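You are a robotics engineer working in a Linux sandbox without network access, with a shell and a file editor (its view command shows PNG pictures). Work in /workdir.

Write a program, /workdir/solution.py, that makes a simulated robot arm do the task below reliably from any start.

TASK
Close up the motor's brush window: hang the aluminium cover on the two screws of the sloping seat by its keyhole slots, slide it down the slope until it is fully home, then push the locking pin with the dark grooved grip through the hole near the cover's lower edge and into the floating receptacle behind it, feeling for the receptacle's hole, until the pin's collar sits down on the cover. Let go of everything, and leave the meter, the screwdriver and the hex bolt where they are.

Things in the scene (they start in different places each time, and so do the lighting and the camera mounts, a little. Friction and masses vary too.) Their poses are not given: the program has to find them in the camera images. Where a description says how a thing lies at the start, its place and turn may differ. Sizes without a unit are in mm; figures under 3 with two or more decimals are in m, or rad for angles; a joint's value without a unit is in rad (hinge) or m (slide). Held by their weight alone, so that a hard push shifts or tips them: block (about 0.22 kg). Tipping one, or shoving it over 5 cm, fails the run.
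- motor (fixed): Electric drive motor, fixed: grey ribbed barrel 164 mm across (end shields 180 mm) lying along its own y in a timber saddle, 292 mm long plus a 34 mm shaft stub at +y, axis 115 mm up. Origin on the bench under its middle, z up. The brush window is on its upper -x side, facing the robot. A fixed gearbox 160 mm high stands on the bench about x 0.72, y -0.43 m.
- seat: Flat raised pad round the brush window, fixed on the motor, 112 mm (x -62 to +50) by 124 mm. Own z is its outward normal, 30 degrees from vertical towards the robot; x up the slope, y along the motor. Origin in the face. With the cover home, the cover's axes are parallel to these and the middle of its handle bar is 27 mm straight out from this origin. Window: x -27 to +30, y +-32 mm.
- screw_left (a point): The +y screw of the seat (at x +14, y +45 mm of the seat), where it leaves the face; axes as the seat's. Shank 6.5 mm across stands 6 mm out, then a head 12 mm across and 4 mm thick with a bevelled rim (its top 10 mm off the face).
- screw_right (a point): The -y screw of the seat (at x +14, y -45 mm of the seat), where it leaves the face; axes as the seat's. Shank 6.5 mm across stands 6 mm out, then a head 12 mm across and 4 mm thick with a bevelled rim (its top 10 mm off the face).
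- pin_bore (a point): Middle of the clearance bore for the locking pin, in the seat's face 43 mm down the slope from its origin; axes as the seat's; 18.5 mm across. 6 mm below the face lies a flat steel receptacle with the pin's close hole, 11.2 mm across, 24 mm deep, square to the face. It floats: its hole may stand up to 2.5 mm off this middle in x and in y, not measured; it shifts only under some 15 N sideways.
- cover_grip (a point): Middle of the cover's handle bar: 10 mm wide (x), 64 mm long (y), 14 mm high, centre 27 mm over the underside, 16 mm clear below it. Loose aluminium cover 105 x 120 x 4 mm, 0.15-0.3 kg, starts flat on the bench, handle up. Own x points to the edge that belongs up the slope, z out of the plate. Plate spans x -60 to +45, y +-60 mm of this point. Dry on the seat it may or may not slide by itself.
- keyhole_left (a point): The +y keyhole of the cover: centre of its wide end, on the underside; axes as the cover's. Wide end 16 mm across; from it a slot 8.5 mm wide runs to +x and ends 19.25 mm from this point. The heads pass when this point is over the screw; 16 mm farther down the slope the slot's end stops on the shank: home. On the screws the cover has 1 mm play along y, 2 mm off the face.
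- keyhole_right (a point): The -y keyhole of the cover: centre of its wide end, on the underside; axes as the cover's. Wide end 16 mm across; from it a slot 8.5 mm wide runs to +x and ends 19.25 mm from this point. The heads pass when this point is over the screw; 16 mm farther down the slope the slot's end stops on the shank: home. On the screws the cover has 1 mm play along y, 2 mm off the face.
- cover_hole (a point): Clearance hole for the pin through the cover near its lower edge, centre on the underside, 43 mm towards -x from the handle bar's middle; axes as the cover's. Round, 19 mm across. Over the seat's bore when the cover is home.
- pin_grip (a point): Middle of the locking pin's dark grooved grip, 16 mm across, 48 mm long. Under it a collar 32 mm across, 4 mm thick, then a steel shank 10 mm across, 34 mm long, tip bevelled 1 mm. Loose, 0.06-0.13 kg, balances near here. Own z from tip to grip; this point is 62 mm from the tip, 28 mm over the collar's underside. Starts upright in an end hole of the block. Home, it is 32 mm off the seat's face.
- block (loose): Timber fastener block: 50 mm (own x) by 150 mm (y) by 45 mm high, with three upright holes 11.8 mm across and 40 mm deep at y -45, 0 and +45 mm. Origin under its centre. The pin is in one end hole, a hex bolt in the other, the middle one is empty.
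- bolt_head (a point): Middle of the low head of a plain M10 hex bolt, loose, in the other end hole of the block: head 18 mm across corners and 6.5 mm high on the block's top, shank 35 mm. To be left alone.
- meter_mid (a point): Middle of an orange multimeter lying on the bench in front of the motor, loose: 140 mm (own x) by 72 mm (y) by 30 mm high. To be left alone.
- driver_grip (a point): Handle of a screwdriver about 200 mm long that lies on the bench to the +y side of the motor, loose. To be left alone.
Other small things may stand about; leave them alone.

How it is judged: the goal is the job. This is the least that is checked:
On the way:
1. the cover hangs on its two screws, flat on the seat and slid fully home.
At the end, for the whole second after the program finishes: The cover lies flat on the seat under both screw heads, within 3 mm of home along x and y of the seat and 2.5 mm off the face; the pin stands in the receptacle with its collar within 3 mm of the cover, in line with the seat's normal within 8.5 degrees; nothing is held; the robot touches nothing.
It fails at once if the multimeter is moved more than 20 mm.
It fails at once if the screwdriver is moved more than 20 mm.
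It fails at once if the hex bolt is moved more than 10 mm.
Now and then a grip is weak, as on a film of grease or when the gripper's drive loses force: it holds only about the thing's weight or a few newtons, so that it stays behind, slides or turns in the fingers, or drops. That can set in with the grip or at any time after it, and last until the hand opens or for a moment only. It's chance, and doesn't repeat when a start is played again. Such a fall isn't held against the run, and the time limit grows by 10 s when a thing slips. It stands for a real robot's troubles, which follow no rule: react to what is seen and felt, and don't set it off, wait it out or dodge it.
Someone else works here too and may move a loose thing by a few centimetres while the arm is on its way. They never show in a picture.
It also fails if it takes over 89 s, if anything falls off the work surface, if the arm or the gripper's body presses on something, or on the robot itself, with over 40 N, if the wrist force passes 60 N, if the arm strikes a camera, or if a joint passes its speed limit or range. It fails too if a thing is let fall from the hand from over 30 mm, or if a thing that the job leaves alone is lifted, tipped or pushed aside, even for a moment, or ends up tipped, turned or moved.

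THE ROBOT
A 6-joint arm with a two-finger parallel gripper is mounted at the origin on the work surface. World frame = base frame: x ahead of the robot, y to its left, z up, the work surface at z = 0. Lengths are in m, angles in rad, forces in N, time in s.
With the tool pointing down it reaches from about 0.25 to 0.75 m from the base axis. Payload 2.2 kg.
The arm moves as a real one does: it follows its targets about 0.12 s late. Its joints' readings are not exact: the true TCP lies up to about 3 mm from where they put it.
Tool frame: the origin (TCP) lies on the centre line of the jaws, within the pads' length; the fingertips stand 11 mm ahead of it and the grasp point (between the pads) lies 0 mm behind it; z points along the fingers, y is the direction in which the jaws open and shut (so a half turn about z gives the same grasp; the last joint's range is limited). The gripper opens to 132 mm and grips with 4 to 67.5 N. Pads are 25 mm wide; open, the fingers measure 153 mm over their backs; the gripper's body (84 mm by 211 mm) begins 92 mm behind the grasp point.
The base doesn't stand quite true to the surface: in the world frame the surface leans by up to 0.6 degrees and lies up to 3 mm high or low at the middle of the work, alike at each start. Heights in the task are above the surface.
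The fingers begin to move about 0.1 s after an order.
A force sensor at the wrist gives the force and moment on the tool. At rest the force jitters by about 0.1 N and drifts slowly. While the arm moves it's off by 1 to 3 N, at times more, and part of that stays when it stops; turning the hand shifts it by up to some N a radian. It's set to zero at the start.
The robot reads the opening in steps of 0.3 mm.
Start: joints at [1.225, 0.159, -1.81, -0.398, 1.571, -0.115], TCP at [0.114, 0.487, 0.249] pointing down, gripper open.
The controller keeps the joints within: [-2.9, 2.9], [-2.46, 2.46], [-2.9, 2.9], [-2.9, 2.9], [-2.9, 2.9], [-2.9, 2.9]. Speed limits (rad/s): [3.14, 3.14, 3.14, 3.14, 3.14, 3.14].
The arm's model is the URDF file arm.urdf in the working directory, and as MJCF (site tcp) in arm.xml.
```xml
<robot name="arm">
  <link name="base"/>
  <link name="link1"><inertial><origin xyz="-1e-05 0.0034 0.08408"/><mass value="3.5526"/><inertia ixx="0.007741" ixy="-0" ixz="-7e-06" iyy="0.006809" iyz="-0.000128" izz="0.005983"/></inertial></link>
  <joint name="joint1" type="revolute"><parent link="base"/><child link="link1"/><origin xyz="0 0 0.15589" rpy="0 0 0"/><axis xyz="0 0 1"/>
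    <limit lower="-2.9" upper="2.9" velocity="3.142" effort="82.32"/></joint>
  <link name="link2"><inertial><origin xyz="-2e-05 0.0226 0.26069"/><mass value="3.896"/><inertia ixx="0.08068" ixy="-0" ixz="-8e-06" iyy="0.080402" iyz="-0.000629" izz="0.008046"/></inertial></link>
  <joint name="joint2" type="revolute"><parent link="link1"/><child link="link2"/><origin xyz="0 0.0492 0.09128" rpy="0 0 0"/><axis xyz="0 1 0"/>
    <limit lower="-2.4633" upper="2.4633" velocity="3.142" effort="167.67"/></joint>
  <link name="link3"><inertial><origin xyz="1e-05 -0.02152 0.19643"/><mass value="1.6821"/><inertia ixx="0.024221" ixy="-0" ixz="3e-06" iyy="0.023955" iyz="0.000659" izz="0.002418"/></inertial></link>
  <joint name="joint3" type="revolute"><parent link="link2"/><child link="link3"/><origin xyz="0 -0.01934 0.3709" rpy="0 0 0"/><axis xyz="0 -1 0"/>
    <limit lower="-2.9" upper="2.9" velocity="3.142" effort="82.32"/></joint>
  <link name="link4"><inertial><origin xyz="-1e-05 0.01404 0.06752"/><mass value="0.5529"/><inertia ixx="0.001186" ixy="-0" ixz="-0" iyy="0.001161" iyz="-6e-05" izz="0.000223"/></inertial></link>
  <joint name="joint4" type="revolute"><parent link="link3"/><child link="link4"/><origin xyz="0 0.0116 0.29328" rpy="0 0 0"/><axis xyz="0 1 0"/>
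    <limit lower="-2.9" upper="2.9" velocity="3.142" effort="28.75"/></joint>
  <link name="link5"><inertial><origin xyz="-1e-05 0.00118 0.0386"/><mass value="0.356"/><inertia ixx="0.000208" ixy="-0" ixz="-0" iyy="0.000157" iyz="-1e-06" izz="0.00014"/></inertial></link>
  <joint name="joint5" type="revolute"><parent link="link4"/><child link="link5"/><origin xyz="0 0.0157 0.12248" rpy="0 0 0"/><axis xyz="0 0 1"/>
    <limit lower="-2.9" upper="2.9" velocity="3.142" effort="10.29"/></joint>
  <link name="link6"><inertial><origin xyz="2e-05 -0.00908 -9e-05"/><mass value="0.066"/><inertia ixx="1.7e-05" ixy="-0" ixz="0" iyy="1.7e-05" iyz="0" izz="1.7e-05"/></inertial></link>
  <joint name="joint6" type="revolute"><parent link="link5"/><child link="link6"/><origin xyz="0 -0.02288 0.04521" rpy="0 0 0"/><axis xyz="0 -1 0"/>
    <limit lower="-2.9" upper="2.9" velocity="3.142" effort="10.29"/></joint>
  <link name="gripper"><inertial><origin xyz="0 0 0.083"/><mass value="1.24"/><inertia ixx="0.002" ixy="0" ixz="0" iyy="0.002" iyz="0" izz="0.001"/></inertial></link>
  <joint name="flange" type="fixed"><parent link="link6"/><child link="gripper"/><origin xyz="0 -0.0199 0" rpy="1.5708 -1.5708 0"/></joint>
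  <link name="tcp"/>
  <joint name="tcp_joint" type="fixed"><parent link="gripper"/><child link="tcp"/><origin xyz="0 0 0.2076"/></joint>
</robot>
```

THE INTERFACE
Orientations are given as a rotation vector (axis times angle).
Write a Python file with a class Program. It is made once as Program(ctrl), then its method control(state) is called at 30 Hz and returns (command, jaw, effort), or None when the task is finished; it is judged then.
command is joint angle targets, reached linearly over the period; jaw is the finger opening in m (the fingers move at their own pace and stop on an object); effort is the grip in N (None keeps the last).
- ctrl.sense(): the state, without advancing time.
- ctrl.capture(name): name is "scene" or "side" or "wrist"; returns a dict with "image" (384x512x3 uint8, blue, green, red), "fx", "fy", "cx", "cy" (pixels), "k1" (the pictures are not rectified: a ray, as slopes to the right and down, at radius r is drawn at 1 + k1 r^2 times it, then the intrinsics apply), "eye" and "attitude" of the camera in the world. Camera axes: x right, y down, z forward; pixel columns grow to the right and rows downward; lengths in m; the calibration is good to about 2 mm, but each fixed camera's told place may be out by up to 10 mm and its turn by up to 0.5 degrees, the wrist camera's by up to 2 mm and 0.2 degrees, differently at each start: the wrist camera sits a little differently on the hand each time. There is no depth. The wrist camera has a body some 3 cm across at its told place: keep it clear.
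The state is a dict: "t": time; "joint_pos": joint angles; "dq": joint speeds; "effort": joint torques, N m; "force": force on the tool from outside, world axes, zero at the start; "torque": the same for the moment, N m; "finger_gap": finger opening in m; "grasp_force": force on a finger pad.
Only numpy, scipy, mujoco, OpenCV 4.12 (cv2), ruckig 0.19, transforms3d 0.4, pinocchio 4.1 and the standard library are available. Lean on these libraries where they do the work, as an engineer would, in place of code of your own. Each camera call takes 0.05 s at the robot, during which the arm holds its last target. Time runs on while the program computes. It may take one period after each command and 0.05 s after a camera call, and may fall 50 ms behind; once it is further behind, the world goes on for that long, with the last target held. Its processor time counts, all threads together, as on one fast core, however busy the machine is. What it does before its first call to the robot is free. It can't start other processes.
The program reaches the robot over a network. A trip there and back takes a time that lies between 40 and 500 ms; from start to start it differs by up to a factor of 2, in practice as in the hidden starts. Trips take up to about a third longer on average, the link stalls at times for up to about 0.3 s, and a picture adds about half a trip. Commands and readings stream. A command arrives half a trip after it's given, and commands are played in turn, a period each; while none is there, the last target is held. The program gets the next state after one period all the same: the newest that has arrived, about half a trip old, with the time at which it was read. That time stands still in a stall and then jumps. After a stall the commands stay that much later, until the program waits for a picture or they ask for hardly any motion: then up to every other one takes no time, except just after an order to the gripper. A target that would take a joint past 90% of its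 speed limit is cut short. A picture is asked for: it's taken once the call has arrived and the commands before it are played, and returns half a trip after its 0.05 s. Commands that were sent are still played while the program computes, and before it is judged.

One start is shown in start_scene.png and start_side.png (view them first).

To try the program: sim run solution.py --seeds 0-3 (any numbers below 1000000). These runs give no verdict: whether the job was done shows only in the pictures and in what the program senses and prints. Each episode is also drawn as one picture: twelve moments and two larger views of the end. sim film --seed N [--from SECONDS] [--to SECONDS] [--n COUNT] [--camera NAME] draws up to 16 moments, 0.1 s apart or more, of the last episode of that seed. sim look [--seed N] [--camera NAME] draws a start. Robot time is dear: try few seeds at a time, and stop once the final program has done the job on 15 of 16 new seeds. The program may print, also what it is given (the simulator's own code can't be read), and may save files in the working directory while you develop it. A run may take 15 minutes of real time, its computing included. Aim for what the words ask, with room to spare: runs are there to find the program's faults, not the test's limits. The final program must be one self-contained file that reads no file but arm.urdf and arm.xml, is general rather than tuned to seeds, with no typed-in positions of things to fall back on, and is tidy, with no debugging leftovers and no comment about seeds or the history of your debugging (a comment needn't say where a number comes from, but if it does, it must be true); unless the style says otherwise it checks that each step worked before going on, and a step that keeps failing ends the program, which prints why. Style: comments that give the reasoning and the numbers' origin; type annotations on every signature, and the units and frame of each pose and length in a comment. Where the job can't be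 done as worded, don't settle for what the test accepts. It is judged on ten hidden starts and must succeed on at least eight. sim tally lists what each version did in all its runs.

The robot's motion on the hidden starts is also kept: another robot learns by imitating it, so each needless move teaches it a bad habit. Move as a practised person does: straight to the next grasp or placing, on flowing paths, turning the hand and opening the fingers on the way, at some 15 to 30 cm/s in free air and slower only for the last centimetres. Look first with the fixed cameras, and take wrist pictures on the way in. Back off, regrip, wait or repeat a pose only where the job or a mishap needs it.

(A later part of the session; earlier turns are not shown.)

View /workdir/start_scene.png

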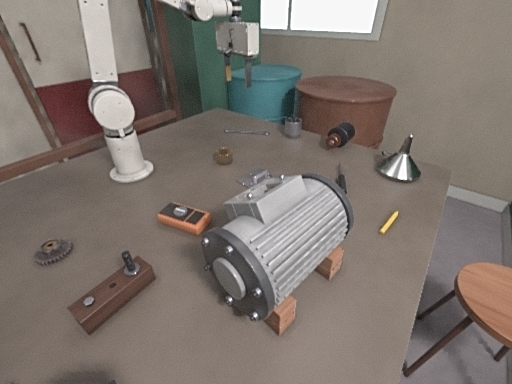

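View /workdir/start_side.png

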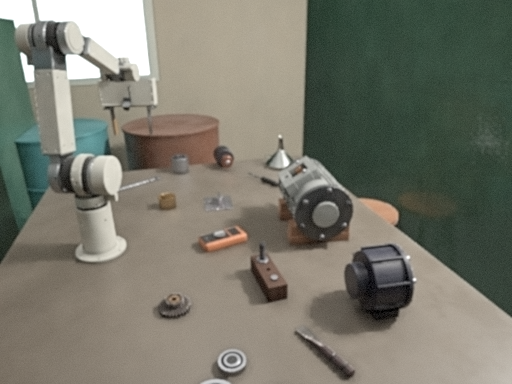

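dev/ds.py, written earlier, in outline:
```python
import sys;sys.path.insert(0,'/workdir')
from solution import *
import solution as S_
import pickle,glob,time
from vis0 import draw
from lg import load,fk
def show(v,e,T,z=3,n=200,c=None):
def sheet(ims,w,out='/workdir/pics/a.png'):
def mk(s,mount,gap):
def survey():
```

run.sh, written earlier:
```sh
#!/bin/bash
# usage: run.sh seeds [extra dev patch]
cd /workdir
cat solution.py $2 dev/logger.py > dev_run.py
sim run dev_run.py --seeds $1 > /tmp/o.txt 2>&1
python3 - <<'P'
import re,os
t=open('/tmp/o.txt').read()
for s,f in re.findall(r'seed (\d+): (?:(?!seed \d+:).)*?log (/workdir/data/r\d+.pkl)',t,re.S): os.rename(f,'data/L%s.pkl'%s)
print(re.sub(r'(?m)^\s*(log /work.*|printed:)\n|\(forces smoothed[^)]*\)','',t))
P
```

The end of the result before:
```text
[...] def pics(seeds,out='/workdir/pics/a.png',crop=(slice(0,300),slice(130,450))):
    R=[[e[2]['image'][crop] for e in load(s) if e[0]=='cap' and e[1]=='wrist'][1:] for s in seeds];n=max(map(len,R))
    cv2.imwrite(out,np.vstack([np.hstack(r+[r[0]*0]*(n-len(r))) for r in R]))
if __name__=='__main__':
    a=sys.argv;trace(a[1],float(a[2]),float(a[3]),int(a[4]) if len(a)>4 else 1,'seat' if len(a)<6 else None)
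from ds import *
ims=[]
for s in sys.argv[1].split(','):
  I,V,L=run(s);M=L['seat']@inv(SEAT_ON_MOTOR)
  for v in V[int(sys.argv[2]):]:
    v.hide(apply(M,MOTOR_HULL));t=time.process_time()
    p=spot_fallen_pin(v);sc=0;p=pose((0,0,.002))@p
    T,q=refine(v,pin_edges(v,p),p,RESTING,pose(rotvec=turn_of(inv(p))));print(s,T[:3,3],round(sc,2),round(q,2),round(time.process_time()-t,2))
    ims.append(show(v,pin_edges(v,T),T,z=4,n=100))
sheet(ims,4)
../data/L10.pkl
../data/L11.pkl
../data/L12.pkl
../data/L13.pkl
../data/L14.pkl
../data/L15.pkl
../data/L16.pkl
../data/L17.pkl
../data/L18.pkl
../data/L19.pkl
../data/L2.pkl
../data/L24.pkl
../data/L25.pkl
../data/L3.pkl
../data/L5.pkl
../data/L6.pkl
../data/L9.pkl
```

```bash
cd /workdir/dev && cat > t9.py <<'E'
from ds import *
ims=[]
for s in sys.argv[1].split(','):
  ev=load(s);C=[e[2] for e in ev if e[0]=='cap' and e[1]=='wrist']
  print(s,len(C))
  ims+=[c['image'][:300] for c in C[7:13]]
sheet(ims,3)
E
OPENBLAS_NUM_THREADS=1 python3 t9.py 18,24
```

View /workdir/pics/a.png

```text
18 15
24 10
```

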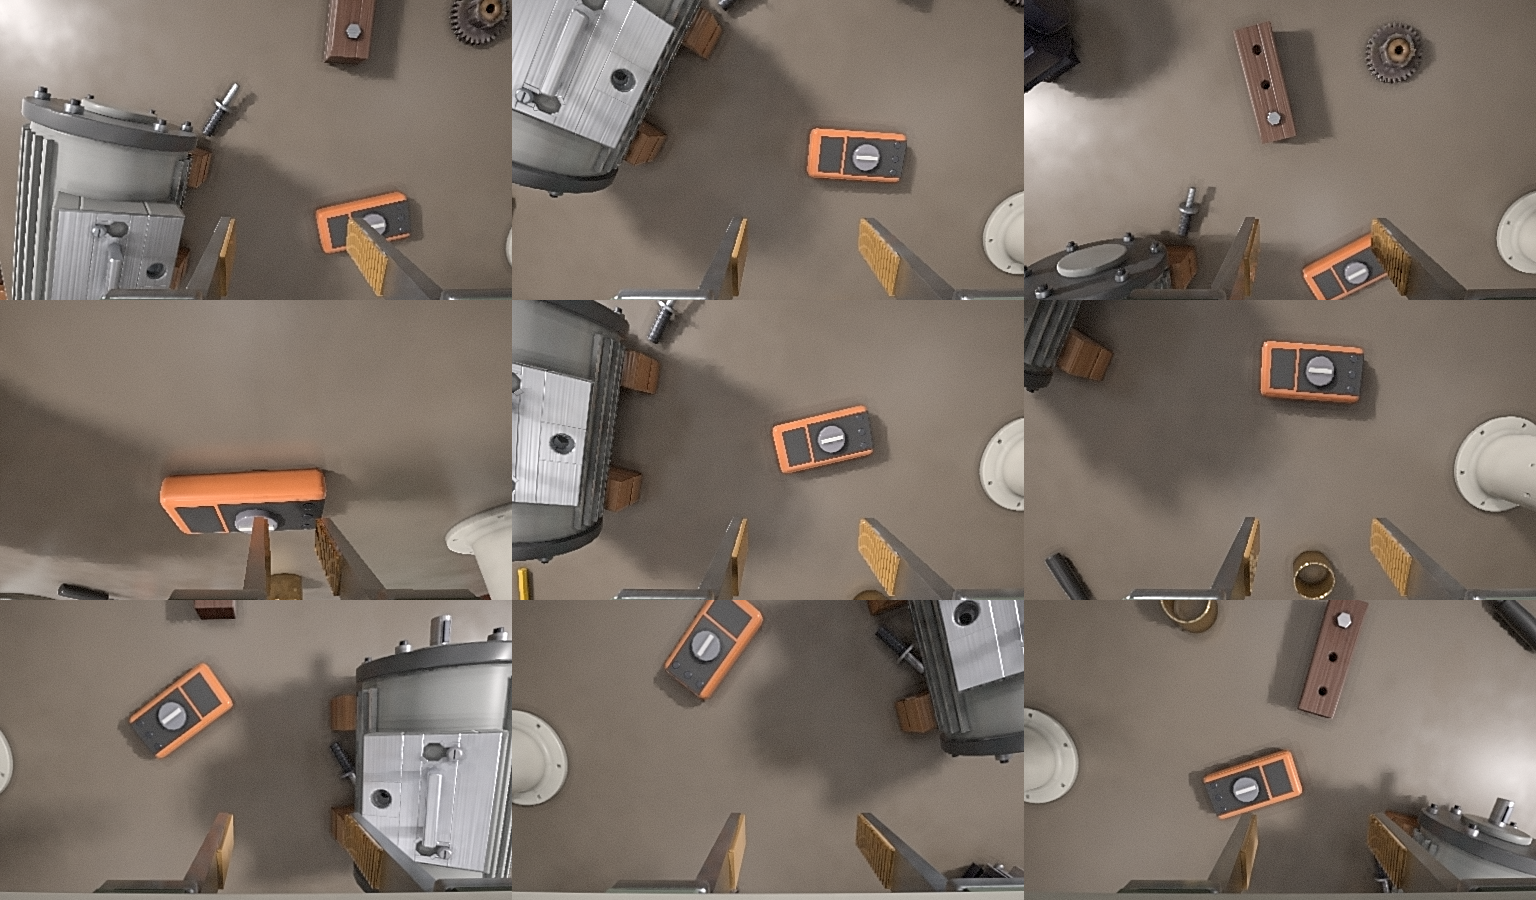

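```bash
cd /workdir && mkdir -p data/keep && for s in 18 24 25; do cp data/L$s.pkl data/Lp$s.pkl; done; echo '["cover",0.6]' > dev/fault.json && dev/run.sh 26 dev/spyf.py; echo '["cover",1.2]' > dev/fault.json && dev/run.sh 27 dev/spyf.py; echo '["cover",2.0]' > dev/fault.json && dev/run.sh 28 dev/spyf.py
```

```text
seed 26: ran (34.23 s, 0.42 s of it while the program computed)
  peaks : {'wrist_N': 29.07, 'joint_speed': 0.72}
    7.5 s, cover: it slipped out of the fingers
    Done: the cover is home and the pin is seated.
    @4.1 cover 482.4 273.4 1.1 [0.95] | @5.2 cover 482.1 273.5 1.2 [0.91] | @10.7 cover 491.4 216.4 0.8 [0.57 0.36 0.34 0.98 0.94] | @11.8 cover 491.5 216.3 1.8 [0.89] | held -0.4 -1.6 22.8 t-0.0 [0.94] | rec -0.8 -2.0 m0.80 | @14.6 seat z211.1 [0.80] | @18.1 press h0.1 xy 16.7 -0.3 F -1.3 1.0 4.3 | @19.6 slid -0.4 1.4 1.1 F 6.2 0.2 -1.7 | held -0.4 -1.7 22.8 t-0.1 [0.94] | home -0.4 1.4 1.7 | @22.1 pin 412.4 -296.0 46.3 [0.77 0.67 0.87] | @23.3 pin 412.9 -296.2 47.0 [0.82 0.74 0.90] | held 0.2 -1.3 28.2 t0.1 [0.69] | @31.5 press h4.0 xy 1.3 -0.5 F -11.7 4.1 24.7 | final True -3.3 0.4 4.0 lean -0.4 -5.6 [0.54 0.69] []
seed 26 drawn, picture: /workdir/pics/film_49_26.png
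1 run

seed 27: ran (18.55 s, 0.86 s of it while the program computed)
  peaks : {'wrist_N': 3.07, 'joint_speed': 0.59}; upsets: ['cover was moved 32 mm at 3.0 s']
    7.8 s, cover: it slipped out of the fingers
    10.2 s, cover: the wrist camera does not find it
    14.5 s, cover: it lies too close to the motor for the hand
    16.5 s, cover: it lies too close to the motor for the hand
    17.1 s, cover: it lies too close to the motor for the hand
    Stopped: 5 tries with the cover failed; in the last, it lies too close to the motor for the hand.
    @4.0 cover 384.0 -228.6 1.0 [0.97] | @5.1 cover 384.3 -228.4 1.0 [0.98] | @9.2 cover 660.2 24.5 217.1 [0.22 0.73 0.62 0.62] | @14.5 cover 543.0 -123.1 5.2 [0.49 0.42 0.42 0.41 0.67 0.55 0.68 0.68 0.49 0.57 0.64 0.58 0.56 0.58 0.48 0.64 0.46 0.59 0.61 0.50 0.68 0.63 0.40 0.73] | @16.5 cover 543.4 -122.7 1.8 [1.00 0.98] | @17.1 cover 543.4 -122.9 1.7 [0.98 0.97] []
seed 27 drawn, picture: /workdir/pics/film_50_27.png
1 run

seed 28: ran (31.26 s, 2.59 s of it while the program computed)
  peaks : {'wrist_N': 3.45, 'joint_speed': 0.52}
    9.5 s, cover: it slipped out of the fingers
    14.4 s, cover: the wrist camera does not find it
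    19.5 s, cover: the wrist camera does not find it
    24.5 s, cover: the wrist camera does not find it
    29.6 s, cover: the wrist camera does not find it
    Stopped: 5 tries with the cover failed; in the last, the wrist camera does not find it.
    @4.3 cover 501.5 -239.7 2.1 [0.98] | @5.4 cover 501.7 -240.2 2.0 [0.96] | held 1.0 -0.4 26.3 t0.1 [0.47 0.56 0.56 0.40 0.41 0.53 0.56 0.28 0.21 0.47 0.51] | rec 2.3 -2.3 m0.93 | @8.5 seat z208.8 [0.83] | @13.2 cover 653.7 98.9 223.0 [0.00 0.63 0.68 0.36 0.46 0.39 0.43 0.43 0.44 0.37 0.51 0.40 0.47 0.36 0.56 0.41 0.51 0.52 0.65 0.66 0.56 0.56] | @18.3 cover 657.0 99.1 214.9 [0.43 0.48 0.48 0.41 0.72 0.31 0.31 0.18 0.18 0.25 0.28 0.28 0.34 0.30 0.25 0.21 0.18 0.20 0.39 0.47 0.29 0.35 0.65 0.65] | @23.3 cover 657.0 98.5 214.6 [0.45 0.47 0.52 0.40 0.69 0.33 0.43 0.36 0.47 0.44 0.41 0.42 0.52 0.49 0.44 0.40 0.51 0.50 0.45 0.36 0.67 0.64 0.68 0.68] | @28.4 cover 657.0 98.6 214.7 [0.45 0.45 0.52 0.39 0.70 0.32 0.45 0.31 0.47 0.26 0.29 0.40 0.49 0.49 0.49 0.43 0.49 0.49 0.39 0.38 0.63 0.63 0.66 0.66] [0.46 0.50]
seed 28 drawn, picture: /workdir/pics/film_51_28.png
1 run
```

View /workdir/pics/film_50_27.png

View /workdir/pics/film_51_28.png

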